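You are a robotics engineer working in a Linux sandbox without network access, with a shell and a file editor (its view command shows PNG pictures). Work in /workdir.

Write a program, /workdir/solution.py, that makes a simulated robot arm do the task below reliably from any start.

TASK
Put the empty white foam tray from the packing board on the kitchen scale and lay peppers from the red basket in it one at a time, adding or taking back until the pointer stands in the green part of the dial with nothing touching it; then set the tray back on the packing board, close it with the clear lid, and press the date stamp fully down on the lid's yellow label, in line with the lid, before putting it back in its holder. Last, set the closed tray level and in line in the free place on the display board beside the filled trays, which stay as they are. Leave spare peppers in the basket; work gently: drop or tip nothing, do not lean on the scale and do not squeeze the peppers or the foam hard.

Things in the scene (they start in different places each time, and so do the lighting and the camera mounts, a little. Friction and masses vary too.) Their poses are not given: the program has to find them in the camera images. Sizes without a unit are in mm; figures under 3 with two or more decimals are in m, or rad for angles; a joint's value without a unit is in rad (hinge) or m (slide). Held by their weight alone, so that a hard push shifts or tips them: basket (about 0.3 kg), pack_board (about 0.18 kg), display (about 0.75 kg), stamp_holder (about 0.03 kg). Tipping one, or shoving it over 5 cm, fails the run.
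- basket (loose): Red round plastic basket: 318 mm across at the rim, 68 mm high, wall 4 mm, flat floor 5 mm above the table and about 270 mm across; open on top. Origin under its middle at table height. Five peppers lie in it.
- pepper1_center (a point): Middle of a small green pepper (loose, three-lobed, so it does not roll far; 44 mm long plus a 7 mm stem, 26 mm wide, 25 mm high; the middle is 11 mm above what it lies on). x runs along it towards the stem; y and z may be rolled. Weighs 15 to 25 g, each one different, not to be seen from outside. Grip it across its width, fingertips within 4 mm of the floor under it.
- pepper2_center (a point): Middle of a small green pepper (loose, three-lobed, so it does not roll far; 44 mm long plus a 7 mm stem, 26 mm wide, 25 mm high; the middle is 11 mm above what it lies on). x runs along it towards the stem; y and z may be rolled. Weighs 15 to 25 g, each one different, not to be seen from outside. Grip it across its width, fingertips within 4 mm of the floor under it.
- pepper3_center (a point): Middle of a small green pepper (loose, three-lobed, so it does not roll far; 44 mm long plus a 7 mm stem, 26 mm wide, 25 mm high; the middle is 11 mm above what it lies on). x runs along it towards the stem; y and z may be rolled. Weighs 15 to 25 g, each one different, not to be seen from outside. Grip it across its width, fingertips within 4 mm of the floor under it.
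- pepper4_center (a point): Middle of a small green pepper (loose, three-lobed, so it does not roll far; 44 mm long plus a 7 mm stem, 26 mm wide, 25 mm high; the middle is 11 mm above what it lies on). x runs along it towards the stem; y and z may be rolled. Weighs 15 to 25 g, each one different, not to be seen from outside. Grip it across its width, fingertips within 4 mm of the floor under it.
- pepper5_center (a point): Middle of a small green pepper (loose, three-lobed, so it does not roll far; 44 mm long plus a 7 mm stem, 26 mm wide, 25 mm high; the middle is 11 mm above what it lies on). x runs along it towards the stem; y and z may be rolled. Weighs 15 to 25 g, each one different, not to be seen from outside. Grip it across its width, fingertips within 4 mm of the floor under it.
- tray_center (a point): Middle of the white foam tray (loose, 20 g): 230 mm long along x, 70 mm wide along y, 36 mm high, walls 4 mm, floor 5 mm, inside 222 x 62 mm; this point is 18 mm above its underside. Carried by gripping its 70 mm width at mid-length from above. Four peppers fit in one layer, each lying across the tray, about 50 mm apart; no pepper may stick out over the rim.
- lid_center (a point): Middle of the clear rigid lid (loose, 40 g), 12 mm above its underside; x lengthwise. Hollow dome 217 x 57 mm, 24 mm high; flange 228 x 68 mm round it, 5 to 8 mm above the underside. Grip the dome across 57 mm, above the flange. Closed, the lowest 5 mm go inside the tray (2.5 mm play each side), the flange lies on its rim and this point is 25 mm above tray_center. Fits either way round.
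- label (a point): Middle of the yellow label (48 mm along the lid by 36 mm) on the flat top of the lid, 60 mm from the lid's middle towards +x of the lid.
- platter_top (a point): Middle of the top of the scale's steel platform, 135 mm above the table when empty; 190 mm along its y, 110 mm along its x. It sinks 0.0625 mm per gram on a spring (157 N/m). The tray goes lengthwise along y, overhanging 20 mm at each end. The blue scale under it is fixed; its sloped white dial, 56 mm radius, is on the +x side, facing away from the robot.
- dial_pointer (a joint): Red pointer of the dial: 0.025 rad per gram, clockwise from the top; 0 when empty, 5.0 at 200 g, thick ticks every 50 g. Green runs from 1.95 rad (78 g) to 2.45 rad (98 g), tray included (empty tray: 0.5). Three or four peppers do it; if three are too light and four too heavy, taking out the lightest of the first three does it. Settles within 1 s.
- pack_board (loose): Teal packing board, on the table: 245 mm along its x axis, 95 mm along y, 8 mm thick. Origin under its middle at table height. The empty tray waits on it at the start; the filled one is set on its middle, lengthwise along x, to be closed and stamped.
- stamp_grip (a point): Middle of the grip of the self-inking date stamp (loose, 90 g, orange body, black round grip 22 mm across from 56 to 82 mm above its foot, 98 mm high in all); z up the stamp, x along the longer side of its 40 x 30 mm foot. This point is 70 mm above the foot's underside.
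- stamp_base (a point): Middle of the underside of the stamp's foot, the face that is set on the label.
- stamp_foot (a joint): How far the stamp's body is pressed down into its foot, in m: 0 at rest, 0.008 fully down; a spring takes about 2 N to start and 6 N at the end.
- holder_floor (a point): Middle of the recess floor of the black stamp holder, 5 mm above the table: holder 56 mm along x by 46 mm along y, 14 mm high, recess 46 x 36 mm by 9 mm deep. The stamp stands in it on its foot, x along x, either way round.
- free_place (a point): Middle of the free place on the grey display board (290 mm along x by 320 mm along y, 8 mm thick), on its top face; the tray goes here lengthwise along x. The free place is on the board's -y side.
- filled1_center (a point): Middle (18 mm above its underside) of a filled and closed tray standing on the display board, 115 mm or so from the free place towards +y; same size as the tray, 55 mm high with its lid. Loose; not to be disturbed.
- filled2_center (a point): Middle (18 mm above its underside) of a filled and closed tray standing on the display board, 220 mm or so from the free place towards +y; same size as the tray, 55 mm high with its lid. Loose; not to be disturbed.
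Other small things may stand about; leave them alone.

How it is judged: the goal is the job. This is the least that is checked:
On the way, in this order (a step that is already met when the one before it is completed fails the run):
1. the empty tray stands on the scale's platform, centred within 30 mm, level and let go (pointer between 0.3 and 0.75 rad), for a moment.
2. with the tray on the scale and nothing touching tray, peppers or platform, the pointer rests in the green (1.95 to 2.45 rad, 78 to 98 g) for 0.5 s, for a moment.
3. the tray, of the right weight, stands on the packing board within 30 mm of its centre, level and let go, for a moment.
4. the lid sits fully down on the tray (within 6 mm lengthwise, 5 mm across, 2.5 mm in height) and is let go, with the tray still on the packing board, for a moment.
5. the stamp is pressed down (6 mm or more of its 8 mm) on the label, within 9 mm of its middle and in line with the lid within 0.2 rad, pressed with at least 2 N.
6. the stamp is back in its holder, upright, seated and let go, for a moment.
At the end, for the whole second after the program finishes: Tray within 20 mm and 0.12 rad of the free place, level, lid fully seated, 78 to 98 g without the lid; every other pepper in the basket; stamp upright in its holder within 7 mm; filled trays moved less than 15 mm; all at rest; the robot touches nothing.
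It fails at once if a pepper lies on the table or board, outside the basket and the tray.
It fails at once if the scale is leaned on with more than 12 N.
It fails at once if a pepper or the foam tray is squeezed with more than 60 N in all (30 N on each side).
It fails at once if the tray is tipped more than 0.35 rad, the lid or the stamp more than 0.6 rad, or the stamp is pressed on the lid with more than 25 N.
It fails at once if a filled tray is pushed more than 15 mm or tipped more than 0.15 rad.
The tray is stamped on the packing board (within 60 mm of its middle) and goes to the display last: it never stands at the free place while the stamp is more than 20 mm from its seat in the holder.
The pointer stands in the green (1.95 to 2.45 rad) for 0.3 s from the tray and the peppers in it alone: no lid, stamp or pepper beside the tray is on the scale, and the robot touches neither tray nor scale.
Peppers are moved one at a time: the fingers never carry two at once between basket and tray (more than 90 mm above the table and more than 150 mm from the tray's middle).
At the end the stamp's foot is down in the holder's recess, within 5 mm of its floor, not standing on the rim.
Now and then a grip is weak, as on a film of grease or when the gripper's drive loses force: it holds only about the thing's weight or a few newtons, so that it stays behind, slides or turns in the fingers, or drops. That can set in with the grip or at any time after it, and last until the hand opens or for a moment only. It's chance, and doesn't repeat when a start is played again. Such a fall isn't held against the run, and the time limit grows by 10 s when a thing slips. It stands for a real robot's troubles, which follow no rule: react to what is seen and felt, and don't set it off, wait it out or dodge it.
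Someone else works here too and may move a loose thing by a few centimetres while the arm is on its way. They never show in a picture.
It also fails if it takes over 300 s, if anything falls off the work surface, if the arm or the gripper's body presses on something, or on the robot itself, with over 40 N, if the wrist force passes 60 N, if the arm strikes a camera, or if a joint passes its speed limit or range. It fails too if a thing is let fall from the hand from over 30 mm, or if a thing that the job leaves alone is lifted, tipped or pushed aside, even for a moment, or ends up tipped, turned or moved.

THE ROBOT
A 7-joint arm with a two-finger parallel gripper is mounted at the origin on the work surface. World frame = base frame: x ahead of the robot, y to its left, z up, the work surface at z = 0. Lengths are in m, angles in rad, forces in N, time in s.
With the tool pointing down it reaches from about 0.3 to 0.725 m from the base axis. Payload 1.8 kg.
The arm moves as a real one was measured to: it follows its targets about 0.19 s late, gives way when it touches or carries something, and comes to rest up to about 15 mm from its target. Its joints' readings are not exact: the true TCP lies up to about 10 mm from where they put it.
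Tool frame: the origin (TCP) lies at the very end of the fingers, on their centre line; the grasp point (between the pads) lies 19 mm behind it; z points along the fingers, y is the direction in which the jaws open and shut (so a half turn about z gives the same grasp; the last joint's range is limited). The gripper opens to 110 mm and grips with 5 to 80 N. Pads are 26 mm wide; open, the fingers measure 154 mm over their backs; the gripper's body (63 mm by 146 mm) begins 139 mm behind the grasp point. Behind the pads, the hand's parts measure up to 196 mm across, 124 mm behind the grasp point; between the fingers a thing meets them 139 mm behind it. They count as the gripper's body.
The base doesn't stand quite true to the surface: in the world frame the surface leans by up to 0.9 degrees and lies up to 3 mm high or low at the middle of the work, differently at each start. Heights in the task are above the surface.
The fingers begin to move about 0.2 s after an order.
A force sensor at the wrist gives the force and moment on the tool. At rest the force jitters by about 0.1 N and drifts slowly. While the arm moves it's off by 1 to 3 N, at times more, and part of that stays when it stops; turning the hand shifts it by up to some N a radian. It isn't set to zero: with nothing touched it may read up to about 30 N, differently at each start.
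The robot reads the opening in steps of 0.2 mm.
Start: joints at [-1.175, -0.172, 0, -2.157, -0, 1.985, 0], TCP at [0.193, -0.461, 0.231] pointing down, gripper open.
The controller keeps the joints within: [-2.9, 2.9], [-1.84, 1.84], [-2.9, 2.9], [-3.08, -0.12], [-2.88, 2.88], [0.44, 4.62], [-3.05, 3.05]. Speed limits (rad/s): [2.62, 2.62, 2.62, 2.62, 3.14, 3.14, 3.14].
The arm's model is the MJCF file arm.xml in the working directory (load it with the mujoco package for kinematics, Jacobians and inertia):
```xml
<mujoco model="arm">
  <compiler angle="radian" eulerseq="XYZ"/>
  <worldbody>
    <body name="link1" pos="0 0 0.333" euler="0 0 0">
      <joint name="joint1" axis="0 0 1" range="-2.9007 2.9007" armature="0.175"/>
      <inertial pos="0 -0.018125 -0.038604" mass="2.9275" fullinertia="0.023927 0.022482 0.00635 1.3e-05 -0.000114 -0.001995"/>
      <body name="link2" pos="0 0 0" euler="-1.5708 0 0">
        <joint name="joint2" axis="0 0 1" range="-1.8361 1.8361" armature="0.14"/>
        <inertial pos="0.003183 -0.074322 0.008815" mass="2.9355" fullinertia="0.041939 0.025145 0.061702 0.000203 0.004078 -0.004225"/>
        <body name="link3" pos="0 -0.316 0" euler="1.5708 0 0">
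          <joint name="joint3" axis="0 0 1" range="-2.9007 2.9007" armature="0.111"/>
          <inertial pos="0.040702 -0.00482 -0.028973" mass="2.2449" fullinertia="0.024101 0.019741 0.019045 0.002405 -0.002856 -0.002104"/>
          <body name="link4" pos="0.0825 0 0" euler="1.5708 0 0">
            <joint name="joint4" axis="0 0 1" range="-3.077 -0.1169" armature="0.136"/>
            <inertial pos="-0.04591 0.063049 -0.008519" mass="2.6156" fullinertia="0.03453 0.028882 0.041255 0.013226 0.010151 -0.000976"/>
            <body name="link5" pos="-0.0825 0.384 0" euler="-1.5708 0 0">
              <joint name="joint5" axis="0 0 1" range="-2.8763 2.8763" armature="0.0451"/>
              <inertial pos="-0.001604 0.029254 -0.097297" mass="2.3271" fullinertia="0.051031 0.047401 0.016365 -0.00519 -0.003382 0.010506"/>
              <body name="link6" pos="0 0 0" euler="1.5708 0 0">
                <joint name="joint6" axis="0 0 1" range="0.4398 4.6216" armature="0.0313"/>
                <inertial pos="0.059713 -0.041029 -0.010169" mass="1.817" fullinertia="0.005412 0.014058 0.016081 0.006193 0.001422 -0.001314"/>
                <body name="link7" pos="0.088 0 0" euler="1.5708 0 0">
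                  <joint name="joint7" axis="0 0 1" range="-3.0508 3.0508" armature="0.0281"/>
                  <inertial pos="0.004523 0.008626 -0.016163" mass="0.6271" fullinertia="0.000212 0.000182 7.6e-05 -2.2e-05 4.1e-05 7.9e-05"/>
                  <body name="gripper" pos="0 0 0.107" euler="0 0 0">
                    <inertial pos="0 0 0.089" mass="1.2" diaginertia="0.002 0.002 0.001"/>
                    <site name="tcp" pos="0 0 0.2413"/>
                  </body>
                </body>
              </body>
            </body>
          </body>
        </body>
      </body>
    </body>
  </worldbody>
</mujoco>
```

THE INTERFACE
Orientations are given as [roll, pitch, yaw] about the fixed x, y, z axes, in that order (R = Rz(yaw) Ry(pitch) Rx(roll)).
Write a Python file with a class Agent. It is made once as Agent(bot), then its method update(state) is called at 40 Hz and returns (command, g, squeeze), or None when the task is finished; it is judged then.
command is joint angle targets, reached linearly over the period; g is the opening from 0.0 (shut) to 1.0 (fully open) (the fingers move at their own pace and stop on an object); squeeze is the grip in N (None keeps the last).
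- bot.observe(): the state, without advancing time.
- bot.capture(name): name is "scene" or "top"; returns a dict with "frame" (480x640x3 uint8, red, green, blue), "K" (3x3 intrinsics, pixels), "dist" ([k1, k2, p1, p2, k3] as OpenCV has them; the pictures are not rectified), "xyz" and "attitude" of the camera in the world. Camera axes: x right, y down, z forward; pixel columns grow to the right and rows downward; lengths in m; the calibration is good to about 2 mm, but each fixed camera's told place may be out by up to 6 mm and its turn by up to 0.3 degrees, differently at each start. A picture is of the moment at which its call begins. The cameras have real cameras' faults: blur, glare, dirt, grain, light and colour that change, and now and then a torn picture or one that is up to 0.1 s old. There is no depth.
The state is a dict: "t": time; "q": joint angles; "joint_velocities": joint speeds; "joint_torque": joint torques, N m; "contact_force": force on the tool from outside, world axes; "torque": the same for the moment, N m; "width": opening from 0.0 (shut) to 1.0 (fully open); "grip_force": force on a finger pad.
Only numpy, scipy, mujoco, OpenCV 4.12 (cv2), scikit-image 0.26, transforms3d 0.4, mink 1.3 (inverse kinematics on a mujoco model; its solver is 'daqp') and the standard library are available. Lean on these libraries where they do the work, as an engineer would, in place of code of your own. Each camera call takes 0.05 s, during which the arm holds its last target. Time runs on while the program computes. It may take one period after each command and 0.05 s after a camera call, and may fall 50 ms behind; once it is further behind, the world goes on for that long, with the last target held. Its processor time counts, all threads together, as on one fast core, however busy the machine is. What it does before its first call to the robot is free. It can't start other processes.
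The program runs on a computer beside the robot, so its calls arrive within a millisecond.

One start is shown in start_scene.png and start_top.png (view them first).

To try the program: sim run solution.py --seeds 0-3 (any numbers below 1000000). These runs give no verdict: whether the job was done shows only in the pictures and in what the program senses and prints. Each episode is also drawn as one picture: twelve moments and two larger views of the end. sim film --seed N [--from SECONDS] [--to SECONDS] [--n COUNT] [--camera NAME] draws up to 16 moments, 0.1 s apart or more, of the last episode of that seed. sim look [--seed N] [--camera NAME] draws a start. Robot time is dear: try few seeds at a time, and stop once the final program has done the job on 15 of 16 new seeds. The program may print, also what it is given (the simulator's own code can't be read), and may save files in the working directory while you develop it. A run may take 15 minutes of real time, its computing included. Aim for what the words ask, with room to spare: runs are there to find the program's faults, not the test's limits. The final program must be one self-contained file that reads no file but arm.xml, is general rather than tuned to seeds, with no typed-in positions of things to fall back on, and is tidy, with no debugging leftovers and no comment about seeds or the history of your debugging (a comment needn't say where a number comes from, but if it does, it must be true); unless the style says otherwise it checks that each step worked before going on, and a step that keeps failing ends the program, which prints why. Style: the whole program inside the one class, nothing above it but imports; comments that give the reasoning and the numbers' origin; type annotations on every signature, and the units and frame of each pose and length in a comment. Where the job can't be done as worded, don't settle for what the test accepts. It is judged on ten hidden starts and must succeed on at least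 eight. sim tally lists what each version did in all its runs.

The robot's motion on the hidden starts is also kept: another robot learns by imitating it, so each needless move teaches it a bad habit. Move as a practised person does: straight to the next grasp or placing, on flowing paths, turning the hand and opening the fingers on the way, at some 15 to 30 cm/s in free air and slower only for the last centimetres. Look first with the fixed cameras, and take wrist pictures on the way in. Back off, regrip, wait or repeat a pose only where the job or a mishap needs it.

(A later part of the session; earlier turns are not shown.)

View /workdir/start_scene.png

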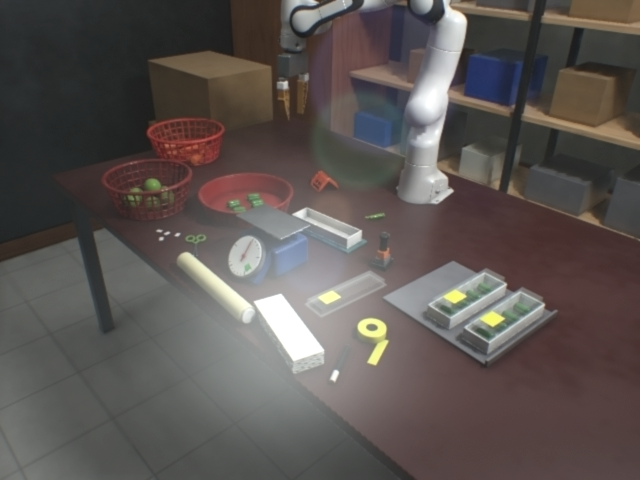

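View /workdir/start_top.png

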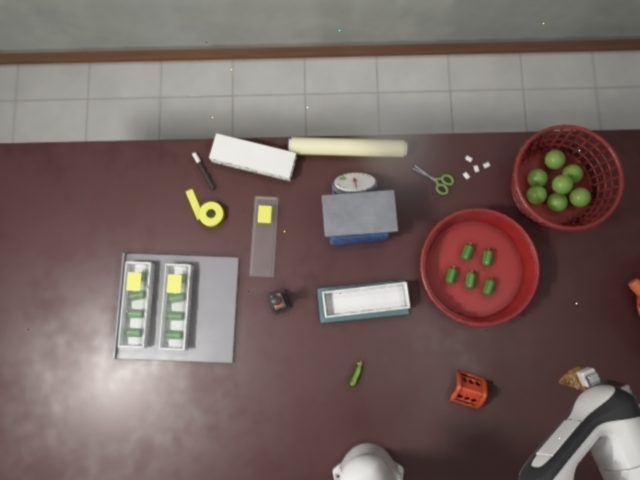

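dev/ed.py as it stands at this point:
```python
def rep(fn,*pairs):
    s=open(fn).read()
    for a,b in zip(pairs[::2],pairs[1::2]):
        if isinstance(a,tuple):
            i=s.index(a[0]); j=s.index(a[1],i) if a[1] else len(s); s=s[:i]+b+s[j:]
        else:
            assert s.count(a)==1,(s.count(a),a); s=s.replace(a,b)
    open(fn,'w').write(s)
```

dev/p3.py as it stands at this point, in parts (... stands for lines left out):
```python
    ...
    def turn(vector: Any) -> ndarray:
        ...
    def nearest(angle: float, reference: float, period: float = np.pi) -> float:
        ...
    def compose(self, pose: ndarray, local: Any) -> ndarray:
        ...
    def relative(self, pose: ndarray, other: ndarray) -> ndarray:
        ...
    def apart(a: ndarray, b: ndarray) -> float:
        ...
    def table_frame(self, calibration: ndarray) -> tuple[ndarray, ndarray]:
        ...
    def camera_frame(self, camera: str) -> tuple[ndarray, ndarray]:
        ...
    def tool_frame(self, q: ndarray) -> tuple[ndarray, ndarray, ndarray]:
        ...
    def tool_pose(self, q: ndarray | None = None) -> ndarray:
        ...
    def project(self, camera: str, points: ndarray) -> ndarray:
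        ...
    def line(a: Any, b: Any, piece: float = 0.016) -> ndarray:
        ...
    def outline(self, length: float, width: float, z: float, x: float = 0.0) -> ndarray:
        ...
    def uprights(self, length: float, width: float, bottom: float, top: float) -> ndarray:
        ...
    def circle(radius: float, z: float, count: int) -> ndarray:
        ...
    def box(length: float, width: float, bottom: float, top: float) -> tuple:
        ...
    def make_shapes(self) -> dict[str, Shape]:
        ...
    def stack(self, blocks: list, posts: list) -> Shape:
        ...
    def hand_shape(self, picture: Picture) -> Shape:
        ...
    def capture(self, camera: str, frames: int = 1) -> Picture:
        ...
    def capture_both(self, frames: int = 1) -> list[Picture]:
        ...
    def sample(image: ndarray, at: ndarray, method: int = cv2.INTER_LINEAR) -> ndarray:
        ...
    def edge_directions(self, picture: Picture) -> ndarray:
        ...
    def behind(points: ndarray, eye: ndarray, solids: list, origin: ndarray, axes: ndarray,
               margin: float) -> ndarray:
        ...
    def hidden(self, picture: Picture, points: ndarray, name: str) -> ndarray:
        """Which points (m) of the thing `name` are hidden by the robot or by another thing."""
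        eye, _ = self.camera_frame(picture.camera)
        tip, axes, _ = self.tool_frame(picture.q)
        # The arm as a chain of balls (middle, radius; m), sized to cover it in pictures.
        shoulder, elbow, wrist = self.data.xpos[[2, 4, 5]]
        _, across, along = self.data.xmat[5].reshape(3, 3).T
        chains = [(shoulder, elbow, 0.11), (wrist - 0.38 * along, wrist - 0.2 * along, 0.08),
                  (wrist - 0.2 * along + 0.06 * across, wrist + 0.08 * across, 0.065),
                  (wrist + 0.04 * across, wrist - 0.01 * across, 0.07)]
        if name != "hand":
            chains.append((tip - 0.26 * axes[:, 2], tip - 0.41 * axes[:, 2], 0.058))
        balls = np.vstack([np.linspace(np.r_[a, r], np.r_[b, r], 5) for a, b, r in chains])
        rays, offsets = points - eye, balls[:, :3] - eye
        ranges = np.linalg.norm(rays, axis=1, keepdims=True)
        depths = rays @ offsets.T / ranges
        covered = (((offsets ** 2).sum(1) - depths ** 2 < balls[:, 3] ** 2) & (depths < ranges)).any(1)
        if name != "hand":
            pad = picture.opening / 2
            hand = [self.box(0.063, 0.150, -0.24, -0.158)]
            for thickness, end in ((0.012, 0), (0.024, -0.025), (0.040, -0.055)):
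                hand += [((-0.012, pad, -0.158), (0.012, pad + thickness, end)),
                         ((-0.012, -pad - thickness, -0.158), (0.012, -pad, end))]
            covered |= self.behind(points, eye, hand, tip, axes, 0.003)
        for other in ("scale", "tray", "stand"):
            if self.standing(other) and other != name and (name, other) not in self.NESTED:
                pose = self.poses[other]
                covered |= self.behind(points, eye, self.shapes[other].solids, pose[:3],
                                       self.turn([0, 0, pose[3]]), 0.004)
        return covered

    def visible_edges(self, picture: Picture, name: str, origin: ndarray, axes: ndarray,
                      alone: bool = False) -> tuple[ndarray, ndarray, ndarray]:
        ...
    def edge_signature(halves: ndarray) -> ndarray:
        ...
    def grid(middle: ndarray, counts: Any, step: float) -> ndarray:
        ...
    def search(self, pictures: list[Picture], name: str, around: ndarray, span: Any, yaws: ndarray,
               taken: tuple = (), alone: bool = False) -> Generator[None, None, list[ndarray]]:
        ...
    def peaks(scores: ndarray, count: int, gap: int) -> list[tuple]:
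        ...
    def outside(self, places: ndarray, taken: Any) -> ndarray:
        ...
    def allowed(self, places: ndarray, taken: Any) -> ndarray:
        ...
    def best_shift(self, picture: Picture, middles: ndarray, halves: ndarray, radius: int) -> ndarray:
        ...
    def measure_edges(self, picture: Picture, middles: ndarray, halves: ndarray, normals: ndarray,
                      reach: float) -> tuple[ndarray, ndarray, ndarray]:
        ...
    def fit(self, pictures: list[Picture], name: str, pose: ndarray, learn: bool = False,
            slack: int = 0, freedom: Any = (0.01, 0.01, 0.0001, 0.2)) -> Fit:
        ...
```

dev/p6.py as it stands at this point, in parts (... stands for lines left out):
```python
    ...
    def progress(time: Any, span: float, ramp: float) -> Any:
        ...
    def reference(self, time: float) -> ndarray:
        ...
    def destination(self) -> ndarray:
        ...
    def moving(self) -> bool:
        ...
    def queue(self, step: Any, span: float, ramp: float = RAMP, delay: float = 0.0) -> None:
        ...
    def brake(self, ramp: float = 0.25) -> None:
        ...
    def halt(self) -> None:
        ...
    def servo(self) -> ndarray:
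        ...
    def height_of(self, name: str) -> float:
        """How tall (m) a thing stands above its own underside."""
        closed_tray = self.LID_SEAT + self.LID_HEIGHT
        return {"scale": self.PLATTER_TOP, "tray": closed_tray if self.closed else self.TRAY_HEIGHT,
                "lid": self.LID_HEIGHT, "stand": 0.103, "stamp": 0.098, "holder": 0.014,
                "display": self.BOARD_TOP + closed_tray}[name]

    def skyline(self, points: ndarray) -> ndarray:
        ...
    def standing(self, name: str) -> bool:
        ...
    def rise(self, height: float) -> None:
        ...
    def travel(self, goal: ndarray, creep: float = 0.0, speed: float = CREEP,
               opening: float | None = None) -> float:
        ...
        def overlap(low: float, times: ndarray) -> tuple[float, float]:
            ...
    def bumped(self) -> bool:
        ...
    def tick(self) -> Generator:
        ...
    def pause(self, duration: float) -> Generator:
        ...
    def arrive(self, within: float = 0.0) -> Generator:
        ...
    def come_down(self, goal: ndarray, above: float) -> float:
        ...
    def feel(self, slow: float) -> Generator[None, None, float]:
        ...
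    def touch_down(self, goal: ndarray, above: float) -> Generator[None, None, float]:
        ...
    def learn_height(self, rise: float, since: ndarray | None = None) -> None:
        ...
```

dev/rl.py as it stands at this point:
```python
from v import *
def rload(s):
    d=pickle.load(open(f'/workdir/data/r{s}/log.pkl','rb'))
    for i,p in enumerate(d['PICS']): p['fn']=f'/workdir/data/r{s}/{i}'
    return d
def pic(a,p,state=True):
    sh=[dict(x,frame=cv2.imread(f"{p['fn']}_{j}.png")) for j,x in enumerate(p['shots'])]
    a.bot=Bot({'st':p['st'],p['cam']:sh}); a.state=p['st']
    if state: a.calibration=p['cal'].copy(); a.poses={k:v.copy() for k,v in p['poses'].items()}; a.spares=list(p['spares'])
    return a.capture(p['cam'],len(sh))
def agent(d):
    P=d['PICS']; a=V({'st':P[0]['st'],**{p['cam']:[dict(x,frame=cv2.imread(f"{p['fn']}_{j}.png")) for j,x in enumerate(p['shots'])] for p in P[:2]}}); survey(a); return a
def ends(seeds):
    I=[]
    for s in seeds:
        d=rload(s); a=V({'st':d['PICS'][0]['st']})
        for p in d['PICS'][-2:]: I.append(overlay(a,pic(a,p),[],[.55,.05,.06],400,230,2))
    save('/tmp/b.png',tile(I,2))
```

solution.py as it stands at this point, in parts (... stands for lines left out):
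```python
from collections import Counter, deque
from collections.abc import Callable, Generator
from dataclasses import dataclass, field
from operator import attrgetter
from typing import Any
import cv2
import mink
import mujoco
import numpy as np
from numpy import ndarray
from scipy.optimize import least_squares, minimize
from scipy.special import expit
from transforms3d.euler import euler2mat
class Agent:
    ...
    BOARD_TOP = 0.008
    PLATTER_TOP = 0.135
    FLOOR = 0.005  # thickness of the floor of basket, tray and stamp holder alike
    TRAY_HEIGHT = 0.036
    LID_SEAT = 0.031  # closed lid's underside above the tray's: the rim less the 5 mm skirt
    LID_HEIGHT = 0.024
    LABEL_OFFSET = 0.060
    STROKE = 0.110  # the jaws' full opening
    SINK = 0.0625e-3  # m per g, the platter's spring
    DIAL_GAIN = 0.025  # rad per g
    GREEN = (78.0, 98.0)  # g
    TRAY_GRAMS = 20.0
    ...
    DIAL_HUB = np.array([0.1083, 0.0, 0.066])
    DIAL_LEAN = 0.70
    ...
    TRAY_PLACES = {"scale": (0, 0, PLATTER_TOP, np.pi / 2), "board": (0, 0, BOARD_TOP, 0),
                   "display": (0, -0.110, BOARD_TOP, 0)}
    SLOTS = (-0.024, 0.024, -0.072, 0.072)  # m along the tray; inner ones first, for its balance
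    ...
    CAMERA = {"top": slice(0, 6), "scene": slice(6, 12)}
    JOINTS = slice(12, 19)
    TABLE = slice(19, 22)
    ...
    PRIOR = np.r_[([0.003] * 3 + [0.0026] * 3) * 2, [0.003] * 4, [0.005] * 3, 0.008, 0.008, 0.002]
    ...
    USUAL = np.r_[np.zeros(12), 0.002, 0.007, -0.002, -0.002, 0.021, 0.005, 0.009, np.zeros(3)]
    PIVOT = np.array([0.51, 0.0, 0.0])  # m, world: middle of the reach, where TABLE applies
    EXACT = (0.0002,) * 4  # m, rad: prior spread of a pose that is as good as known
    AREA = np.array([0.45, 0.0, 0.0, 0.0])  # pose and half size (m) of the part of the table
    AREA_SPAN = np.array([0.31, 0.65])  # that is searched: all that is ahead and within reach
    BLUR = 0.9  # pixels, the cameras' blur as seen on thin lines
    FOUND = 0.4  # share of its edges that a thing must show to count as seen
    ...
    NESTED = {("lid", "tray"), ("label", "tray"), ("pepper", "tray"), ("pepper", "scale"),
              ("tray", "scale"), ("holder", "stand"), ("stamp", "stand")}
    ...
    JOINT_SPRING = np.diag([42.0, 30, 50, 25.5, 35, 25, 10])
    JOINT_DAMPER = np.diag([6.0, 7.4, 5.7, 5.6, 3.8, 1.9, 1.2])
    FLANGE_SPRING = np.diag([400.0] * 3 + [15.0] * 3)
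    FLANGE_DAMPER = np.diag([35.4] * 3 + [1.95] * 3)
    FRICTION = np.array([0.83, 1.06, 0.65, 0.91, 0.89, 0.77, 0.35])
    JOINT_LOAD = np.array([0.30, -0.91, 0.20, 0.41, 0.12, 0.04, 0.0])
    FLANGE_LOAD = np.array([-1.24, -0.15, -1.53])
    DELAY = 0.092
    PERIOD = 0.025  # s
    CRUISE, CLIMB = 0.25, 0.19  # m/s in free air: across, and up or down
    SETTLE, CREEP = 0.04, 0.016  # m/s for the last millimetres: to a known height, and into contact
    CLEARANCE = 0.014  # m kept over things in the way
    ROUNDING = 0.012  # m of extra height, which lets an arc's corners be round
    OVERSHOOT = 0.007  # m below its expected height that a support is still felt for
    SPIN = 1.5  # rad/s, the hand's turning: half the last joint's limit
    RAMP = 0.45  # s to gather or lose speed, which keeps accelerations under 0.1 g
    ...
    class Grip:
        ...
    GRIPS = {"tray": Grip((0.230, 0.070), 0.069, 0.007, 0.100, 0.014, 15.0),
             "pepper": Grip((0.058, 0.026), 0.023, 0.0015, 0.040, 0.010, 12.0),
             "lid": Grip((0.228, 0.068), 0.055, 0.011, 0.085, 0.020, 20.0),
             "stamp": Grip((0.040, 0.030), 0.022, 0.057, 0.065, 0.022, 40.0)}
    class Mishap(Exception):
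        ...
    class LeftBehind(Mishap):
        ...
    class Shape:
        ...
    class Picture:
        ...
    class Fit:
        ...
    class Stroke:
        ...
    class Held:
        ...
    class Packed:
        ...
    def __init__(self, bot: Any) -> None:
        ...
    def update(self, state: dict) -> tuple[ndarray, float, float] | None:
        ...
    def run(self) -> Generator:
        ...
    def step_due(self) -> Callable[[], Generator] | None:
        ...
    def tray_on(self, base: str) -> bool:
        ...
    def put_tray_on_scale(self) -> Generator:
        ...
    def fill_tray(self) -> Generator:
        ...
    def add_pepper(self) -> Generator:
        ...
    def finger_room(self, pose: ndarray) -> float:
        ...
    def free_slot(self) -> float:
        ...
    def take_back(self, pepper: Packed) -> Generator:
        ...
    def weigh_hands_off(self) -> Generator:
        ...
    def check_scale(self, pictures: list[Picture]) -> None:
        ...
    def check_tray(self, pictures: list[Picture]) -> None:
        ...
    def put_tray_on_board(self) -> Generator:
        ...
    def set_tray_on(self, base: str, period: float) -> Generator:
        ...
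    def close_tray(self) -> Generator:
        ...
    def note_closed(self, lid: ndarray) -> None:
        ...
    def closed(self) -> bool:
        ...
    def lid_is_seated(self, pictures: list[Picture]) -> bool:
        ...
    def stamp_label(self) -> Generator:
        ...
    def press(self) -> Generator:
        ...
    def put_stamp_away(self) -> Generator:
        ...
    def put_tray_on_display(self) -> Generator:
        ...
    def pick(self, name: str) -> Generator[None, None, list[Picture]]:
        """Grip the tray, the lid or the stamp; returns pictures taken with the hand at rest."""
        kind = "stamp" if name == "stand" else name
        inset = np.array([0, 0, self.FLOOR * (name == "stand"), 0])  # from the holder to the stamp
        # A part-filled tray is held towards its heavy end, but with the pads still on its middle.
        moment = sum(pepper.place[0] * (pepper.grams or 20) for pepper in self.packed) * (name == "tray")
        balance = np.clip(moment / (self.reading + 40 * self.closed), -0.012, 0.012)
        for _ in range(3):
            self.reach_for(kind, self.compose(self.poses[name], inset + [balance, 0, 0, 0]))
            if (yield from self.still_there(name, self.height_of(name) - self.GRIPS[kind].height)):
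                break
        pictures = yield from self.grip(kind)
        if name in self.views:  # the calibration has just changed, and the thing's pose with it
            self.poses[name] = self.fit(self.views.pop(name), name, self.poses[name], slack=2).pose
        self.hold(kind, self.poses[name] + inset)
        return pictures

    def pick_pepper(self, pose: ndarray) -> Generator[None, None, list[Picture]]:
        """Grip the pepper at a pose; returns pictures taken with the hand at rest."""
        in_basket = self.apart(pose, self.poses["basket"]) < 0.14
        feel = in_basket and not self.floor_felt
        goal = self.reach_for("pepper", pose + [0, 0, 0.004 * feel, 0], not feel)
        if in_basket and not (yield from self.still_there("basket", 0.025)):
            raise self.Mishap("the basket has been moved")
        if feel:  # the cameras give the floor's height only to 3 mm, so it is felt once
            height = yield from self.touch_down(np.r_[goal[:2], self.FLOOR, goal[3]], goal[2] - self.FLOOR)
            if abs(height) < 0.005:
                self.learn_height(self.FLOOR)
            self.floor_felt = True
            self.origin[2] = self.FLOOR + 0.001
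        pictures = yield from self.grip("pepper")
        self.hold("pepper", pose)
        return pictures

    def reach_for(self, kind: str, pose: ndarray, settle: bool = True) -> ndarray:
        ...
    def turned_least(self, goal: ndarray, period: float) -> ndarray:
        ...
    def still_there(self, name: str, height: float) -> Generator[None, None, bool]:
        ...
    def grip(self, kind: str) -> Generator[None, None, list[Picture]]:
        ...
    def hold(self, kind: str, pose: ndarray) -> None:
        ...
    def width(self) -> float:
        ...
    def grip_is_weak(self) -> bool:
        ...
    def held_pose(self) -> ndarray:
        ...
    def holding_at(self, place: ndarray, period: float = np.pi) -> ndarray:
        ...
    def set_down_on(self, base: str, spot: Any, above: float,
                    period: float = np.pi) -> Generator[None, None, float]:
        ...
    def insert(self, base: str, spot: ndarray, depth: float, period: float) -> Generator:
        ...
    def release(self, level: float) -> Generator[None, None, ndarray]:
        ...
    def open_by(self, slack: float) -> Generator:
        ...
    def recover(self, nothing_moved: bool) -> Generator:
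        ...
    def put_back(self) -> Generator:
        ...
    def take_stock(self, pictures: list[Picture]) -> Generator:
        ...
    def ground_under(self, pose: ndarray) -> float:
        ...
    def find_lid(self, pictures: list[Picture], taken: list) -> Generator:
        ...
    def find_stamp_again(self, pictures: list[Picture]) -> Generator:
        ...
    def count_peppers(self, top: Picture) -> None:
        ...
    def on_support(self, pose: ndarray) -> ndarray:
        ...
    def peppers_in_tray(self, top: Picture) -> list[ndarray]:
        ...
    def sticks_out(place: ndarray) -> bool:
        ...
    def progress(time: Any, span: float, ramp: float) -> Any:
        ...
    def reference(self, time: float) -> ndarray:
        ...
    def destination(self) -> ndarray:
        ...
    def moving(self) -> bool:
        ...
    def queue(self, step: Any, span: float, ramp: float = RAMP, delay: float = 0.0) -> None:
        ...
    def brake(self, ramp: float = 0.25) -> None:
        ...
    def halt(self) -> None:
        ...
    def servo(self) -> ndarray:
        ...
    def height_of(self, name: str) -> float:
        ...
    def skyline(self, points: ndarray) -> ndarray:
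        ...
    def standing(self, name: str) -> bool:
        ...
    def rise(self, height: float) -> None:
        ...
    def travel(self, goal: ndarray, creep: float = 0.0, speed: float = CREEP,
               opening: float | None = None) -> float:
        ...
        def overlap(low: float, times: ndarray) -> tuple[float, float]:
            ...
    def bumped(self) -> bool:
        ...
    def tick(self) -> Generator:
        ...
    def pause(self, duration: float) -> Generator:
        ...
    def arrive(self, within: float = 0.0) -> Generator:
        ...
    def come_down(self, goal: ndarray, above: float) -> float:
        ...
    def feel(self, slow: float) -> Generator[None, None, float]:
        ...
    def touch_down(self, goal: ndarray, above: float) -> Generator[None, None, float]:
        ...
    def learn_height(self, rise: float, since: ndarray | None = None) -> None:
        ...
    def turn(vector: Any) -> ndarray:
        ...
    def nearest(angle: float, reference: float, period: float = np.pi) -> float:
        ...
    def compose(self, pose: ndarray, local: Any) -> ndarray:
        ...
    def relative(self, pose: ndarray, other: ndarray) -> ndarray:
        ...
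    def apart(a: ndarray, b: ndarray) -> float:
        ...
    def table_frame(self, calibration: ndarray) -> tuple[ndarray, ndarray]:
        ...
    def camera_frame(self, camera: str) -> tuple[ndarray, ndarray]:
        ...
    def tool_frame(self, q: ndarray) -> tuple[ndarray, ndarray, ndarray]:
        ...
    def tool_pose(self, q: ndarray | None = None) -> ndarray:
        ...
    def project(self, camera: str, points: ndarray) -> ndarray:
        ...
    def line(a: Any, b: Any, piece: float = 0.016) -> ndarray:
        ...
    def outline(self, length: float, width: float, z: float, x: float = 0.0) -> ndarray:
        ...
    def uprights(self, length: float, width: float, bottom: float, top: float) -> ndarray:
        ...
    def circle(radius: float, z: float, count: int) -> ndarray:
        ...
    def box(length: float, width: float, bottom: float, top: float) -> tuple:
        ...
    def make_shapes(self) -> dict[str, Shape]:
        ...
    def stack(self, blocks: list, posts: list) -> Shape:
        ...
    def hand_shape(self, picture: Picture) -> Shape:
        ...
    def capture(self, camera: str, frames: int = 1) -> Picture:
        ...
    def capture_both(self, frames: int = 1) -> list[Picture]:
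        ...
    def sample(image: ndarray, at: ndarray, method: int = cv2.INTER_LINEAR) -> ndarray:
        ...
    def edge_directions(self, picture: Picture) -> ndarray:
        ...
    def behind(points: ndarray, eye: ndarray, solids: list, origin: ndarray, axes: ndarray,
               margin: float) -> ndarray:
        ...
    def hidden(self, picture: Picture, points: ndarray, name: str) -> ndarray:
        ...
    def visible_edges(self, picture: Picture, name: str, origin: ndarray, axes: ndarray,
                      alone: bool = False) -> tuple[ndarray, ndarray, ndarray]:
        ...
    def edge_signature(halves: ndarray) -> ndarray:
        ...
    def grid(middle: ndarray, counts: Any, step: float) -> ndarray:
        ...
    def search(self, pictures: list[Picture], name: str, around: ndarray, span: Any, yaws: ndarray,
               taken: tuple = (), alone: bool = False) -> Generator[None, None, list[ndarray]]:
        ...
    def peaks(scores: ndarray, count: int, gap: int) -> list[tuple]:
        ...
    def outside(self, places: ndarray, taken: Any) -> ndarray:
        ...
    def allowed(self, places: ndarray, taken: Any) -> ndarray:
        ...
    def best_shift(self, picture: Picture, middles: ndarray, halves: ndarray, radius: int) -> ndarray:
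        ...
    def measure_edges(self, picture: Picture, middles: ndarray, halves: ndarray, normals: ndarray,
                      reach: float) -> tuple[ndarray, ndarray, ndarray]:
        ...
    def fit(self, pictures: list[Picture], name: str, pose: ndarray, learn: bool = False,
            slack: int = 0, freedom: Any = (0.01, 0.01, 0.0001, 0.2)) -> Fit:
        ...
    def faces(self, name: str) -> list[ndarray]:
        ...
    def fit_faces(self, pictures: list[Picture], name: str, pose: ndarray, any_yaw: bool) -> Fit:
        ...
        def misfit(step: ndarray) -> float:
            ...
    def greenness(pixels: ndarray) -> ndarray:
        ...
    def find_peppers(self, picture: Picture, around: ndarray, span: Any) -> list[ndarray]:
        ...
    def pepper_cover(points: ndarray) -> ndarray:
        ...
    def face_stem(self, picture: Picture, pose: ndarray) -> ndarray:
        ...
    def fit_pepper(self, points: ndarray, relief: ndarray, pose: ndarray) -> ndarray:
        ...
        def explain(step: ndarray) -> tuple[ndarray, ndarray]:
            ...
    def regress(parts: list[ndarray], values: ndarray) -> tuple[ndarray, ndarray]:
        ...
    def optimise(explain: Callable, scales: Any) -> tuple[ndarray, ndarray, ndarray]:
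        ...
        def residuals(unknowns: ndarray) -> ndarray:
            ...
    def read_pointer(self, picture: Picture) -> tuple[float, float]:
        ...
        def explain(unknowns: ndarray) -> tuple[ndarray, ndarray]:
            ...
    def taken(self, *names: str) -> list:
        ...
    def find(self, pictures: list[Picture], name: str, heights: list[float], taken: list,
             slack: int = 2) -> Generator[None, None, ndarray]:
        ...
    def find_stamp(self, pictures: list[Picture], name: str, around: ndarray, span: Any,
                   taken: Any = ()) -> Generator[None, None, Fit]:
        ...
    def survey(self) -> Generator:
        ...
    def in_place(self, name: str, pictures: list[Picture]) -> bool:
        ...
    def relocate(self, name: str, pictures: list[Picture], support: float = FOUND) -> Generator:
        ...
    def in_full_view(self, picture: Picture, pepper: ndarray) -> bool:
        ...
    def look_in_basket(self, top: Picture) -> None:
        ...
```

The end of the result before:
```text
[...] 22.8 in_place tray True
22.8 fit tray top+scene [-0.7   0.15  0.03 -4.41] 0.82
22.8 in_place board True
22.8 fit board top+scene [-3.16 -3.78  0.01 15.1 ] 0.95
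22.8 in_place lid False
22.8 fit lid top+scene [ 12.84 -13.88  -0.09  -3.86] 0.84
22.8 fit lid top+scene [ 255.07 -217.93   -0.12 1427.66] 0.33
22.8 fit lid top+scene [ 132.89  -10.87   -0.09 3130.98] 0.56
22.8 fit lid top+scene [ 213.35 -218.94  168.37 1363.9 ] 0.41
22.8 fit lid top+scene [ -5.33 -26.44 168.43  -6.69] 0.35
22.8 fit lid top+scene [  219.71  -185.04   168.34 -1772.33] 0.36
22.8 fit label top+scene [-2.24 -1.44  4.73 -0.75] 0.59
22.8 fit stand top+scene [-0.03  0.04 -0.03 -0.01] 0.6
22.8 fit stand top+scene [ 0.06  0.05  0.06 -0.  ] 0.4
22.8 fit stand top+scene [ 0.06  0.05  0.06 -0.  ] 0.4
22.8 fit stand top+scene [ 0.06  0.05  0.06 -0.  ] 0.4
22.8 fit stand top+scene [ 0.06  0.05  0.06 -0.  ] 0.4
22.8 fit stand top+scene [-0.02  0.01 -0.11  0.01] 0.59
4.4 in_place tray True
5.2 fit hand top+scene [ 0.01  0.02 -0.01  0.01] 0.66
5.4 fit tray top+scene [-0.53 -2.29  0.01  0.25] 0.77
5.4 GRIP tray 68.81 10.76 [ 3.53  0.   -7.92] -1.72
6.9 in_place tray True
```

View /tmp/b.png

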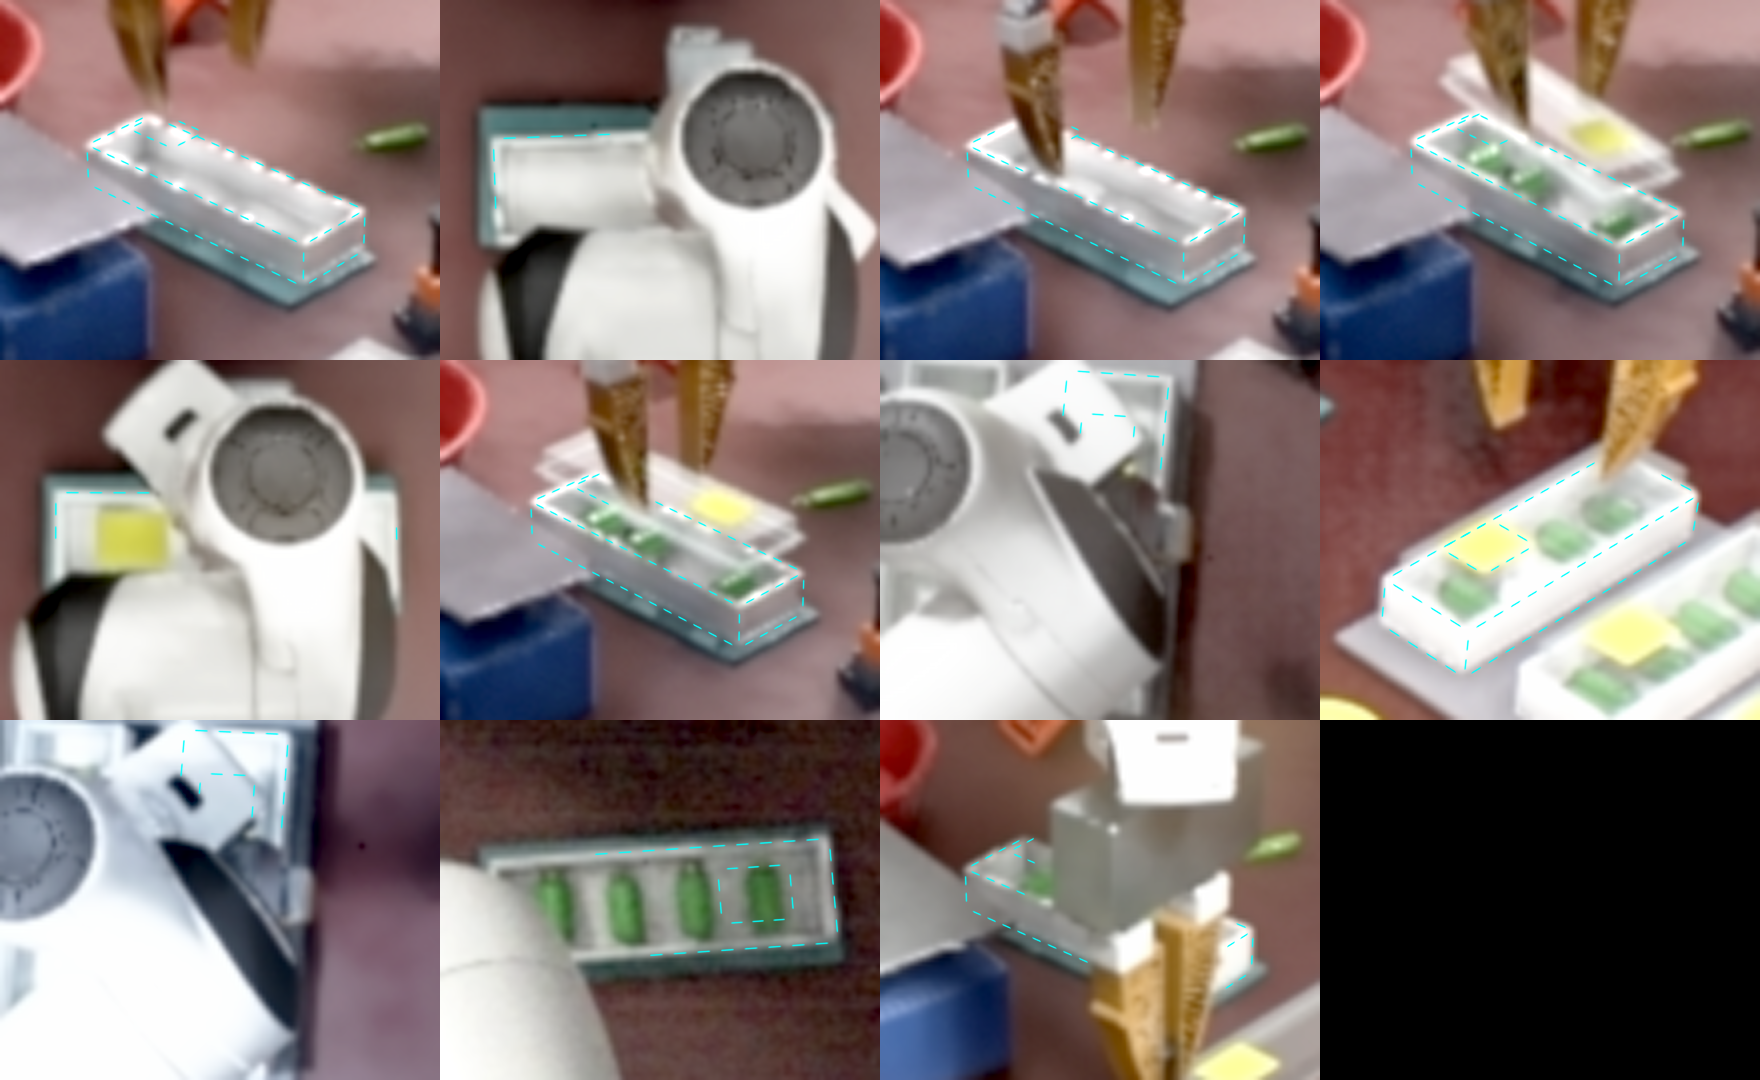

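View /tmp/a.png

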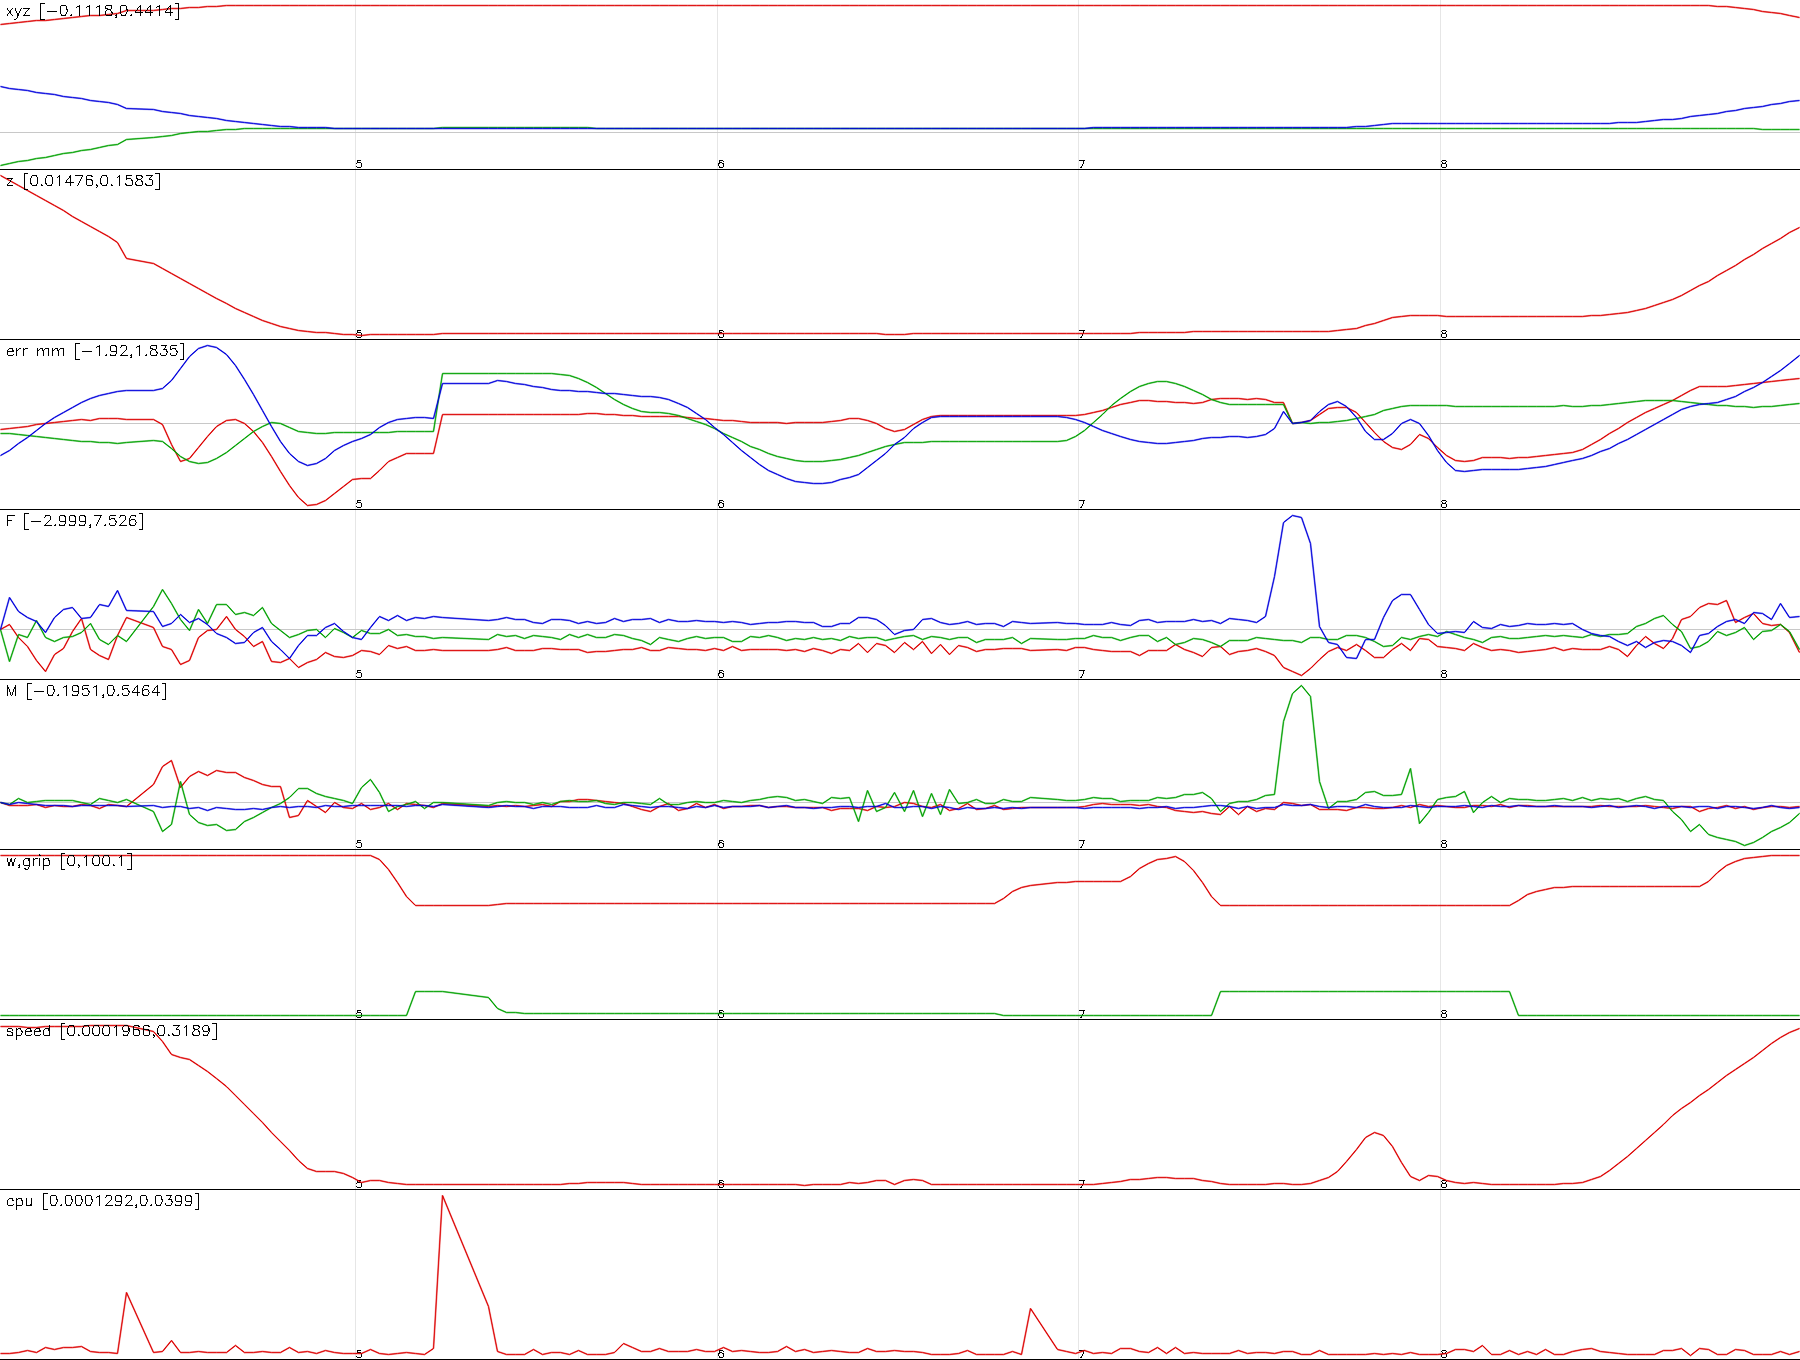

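```bash
cd /workdir/dev; export OMP_NUM_THREADS=1; python - <<'E'
from ed import rep
rep('p3.py','''            chains.append((tip - 0.26 * axes[:, 2], tip - 0.41 * axes[:, 2], 0.058))
''','''            chains += [(tip + axes @ [0, 0, -0.26], tip + axes @ [0, 0, -0.41], 0.058),
                       (tip + axes @ [0.03, 0.03, -0.27], tip + axes @ [0.05, 0.05, -0.27], 0.042)]
''','wrist + 0.08 * across, 0.065)','wrist + 0.08 * across, 0.07)',
'''            covered |= self.behind(points, eye, hand, tip, axes, 0.003)
''','''            covered |= self.behind(points, eye, hand, tip, axes, 0.003)
            if self.held:
                pose = self.compose(self.tool_pose(picture.q), self.held.offset)
                solid = self.box(*self.GRIPS[self.held.kind].size, 0, self.height_of(self.held.kind))
                covered |= self.behind(points, eye, [solid], pose[:3], self.turn([0, 0, pose[3]]), 0.003)
''')
rep('p6.py','"holder": 0.014,','"holder": 0.014, "pepper": 0.025,')
rep('rl.py',"a.spares=list(p['spares'])","a.spares=list(p['spares']); a.held=p['held'] and a.Held(*p['held'],0,0,0,0)")
E
cat > ip.py <<'E'
from rl import *
import sys
rng=np.random.default_rng(0); R={}
def ratio(a,c,n,pose):
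    _,M,H=a.visible_edges(c,n,pose[:3],a.turn([0,0,pose[3]]))
    if len(M)<8: return np.nan,np.nan
    sh=np.mgrid[-14:15,-14:15].reshape(2,-1).T; sg=a.edge_signature(H); f=(a.sample(cv2.GaussianBlur(a.edge_directions(c),(0,0),.8),M+sh[:,None])*sg).sum(2); near=np.linalg.norm(sh,axis=1)<1.5
    w=1/np.sqrt(((sg@sg.T)>.8).sum(1)+2); o=[]
    for s in(f.sum(1),f@w): o.append(s[near].max()/s.max())
    return o
for s in map(int,sys.argv[1:]):
    d=rload(s); a=agent(d); ev=[(float(e.split()[0]),e.split()[2]) for e in d['EV'] if 'in_place' in e]
    for p in d['PICS']:
        if p['why']=='still_there' and len(p['shots'])==1 and p['st']['t']<(57 if s in(2,4) else 999):
            n=min(ev,key=lambda e:abs(e[0]-p['st']['t']))[1]; c=pic(a,p); r=ratio(a,c,n,a.poses[n])
            m=[ratio(a,c,n,a.poses[n]+[.018*np.cos(t),.018*np.sin(t),0,0]) for t in np.arange(0,6.2,.4)]
            R.setdefault(n,[]).append((s,r,m))
for n,v in R.items():
    print(n,[s for s,_,_ in v]); 
    for k in(0,1): print('   still',np.round([r[k] for _,r,_ in v],2),'moved pct 50/80/95/100',np.nanpercentile([x[k] for _,_,m in v for x in m],[50,80,95,100]).round(2))
E
python ip.py 2 3 4 5
cat > fo.py <<'E'
from rl import *
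for s in(2,3,5):
  d=rload(s); P=d['PICS']
  for ft,fs in((0,0),(.005,0),(-.005,0),(0,.005),(0,-.005)):
    a=V({'st':P[0]['st']}); F=[pic(a,p) for p in P[:2]]; H=[[pic(a,p,False),pic(a,P[i+1],False)] for i,p in enumerate(P) if p['why']=='grip' and p['cam']=='top'][:9]; a.poses=dict(P[2]['poses'])
    for c,f in(('top',ft),('scene',fs)): K=a.cameras[c][2].copy(); K[0,0]*=1+f; K[1,1]*=1+f; a.cameras[c]=a.cameras[c][:2]+(K,)
    chi=0; su=[]
    for n in['display','scale','basket','lid','tray','board']+H:
        c0,I0=a.calibration.copy(),a.information.copy()
        r=a.fit(F,n,a.poses[n],True,7) if isinstance(n,str) else a.fit(n,'hand',np.zeros(4),True,7,a.EXACT)
        e=a.calibration-c0; su.append(e@I0@e)
    print(s,ft,fs,np.round(su,1),round(sum(su),1),np.round(a.calibration[[0,1,2,3,4,5,6,7,8,9,10,11,19,20,21]]*1e3,1))
E
python fo.py
```

```text
tray [2, 2, 3, 3, 3, 3, 3, 4, 4, 4, 4, 4, 4, 4, 5, 5, 5, 5, 5, 5, 5]
   still [1.   1.   1.   1.   1.   1.   1.   1.   1.   1.   1.   1.   1.   0.88 1.   1.   1.   1.   1.   1.   1.  ] moved pct 50/80/95/100 [0.67 0.78 0.87 0.96]
   still [1.   1.   1.   1.   1.   1.   1.   1.   1.   1.   1.   1.   0.98 0.96 1.   1.   1.   1.   1.   1.   1.  ] moved pct 50/80/95/100 [0.59 0.74 0.87 1.  ]
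basket [2, 2, 2, 2, 2, 2, 3, 3, 3, 3, 4, 4, 4, 4, 5, 5, 5, 5]
   still [1.   1.   1.   1.   1.   1.   1.   1.   1.   1.   1.   0.99 1.   1.   1.   1.   1.   1.  ] moved pct 50/80/95/100 [0.77 0.89 0.96 1.  ]
   still [1.   1.   1.   1.   1.   1.   1.   1.   1.   1.   1.   0.99 1.   1.   1.   1.   1.   1.  ] moved pct 50/80/95/100 [0.75 0.89 0.95 1.  ]
board [2, 3, 4, 5]
   still [1. 1. 1. 1.] moved pct 50/80/95/100 [0.53 0.66 0.77 0.85]
   still [1. 1. 1. 1.] moved pct 50/80/95/100 [0.54 0.64 0.73 0.83]
stand [2, 3, 5]
   still [1. 1. 1.] moved pct 50/80/95/100 [0.17 0.43 0.53 0.72]
   still [1. 1. 1.] moved pct 50/80/95/100 [0.21 0.44 0.55 0.72]
lid [3, 4, 5]
   still [1. 1. 1.] moved pct 50/80/95/100 [0.51 0.69 0.77 0.81]
   still [1. 1. 1.] moved pct 50/80/95/100 [0.49 0.63 0.71 0.73]
holder [3, 5]
   still [1. 1.] moved pct 50/80/95/100 [0.38 0.53 0.7  0.71]
   still [1. 1.] moved pct 50/80/95/100 [0.36 0.52 0.7  0.71]
display [3, 5]
   still [1. 1.] moved pct 50/80/95/100 [0.62 0.77 0.87 0.94]
   still [1. 1.] moved pct 50/80/95/100 [0.6  0.76 0.87 0.95]
2 0 0 [12.3 15.4  6.6  6.9  4.2  0.1  7.3  4.5  3.5  0.6  1.   0.7  0.9  4.5  2.9] 71.5 [-4.2 -2.2 -2.6  1.1  1.6  2.1  0.7 -1.7 -1.  -8.1  1.5  0.2  4.7 -4.3  0.3]
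2 0.005 0 [10.4 14.6  6.4  6.5  4.5  0.2  8.2  7.   3.5  0.7  1.   0.6  0.9  4.8  2.9] 72.3 [-3.9  0.1  1.3 -1.   2.6  1.7 -0.9 -3.1 -1.3 -7.9  1.2  0.5  5.7 -5.7 -0. ]
2 -0.005 0 [20.5 46.   7.8  7.1  4.2  0.2 11.3  6.   3.1  0.7  1.1  0.6  0.6  5.7  2.1] 116.9 [-4.6 -3.  -7.2  1.8  0.2  1.4 -1.5 -2.7 -2.6 -8.6  1.8  1.   5.3 -0.2  1.5]
2 0 0.005 [17.6 39.2  9.1  8.3  5.1  0.1  7.8  9.4  3.7  0.8  1.   0.6  0.7  6.5  1.7] 111.7 [-5.1 -2.2 -3.3  0.9  0.5  1.1  1.4 -0.1 -1.1 -9.   2.1  0.8  5.1 -0.3  1.2]
2 0 -0.005 [16.1  4.2  8.8  3.4  1.8  0.4  8.1  2.8  3.4  1.1  0.9  0.6  1.3  5.8  2. ] 60.6 [-3.4 -0.7 -2.5 -0.6  1.9  0.2 -2.9 -2.7 -0.9 -8.1  0.   1.5  6.8  5.2  0.2]
3 0 0 [12.4  9.1 14.2  1.   1.8  0.2  4.9  3.7  0.6  0.4  0.9  0.2  2.6  0.8  1.9] 54.7 [  2.    4.3  -4.   -1.    1.4   0.1   0.2  -0.5   2.9  -1.   -0.2  -1.8   1.6 -10.1  -3.1]
3 0.005 0 [10.4  9.3 14.1  1.4  1.9  0.2  2.8  3.4  0.6  0.5  0.8  0.2  2.6  0.8  1.8] 50.9 [ 1.   4.2  1.2 -0.8  1.4  0.4  0.6 -0.6  2.3 -0.7  0.1 -1.9  1.6 -9.5 -3.5]
3 -0.005 0 [18.5  4.7  9.2  0.5  0.9  0.3  8.   4.   0.4  0.3  0.6  0.2  6.2  1.1  1.5] 56.7 [ 0.2  1.  -6.8  2.2 -0.6  0.6  3.   2.3  2.3 -2.3  0.4 -2.5 -1.  -8.4 -2.7]
3 0 0.005 [15.   6.   9.2  1.   1.9  0.2  7.4  2.9  0.6  0.6  0.7  0.3  3.   0.9  2.1] 51.8 [ 2.3  4.1 -4.2 -1.   1.6 -0.3  3.9  3.   5.1 -1.3  0.4 -2.   1.5 -9.7 -3. ]
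3 0 -0.005 [11.4 14.  20.7  1.3  1.7  0.3  4.3  4.4  0.8  0.5  0.6  0.4  2.3  0.7  1.8] 65.2 [  1.7   4.7  -3.5  -1.1   1.1   0.6  -3.3  -3.9   1.1  -0.4  -0.8  -1.6   1.9 -10.3  -3.2]
5 0 0 [10.   2.7  9.7  1.9  1.3  0.6  1.1  1.  10.2  1.1  0.1  0.3  6.8  2.   1.9] 50.7 [ 2.1  0.3  1.5 -1.8  0.5  2.6 -2.6 -0.  -1.7 -1.4 -2.7 -2.8  9.7  8.5 -1.1]
5 0.005 0 [13.   1.8 11.2  2.1  1.4  0.5  1.2  0.9  9.6  1.2  0.1  0.3  7.   2.1  2.3] 54.7 [ 1.6  0.1  6.6 -1.5  1.   2.9 -2.6 -0.2 -2.4 -1.5 -2.5 -3.   9.2  8.8 -1.4]
5 -0.005 0 [10.9  4.1  8.9  1.8  1.3  0.6  2.2  1.1 10.7  0.9  0.1  0.3  6.7  1.9  1.7] 53.3 [ 2.8  0.5 -3.6 -2.1  0.3  2.3 -2.6  0.1 -0.8 -1.3 -2.9 -2.7 10.3  8.3 -0.8]
5 0 0.005 [34.5 25.3  8.1  5.3  2.9  0.1  3.9  1.3 25.5  3.1  0.6  0.5 12.1  3.5  3.3] 129.9 [ 0.6 -1.4  0.9  0.2 -0.4  4.6 -1.7 -1.4 -3.5 -1.1 -0.9 -3.9  7.4  3.5 -0.2]
5 0 -0.005 [11.5 24.4 18.9  1.1  1.5  0.5  2.2  1.4  5.5  1.9  0.5  0.3  1.4  1.5  5.4] 78.0 [ 2.3  1.5  1.9 -2.8  0.9  3.6 -1.6 -0.6  0.1 -0.5 -3.5 -3.3  9.   2.7 -2. ]
```

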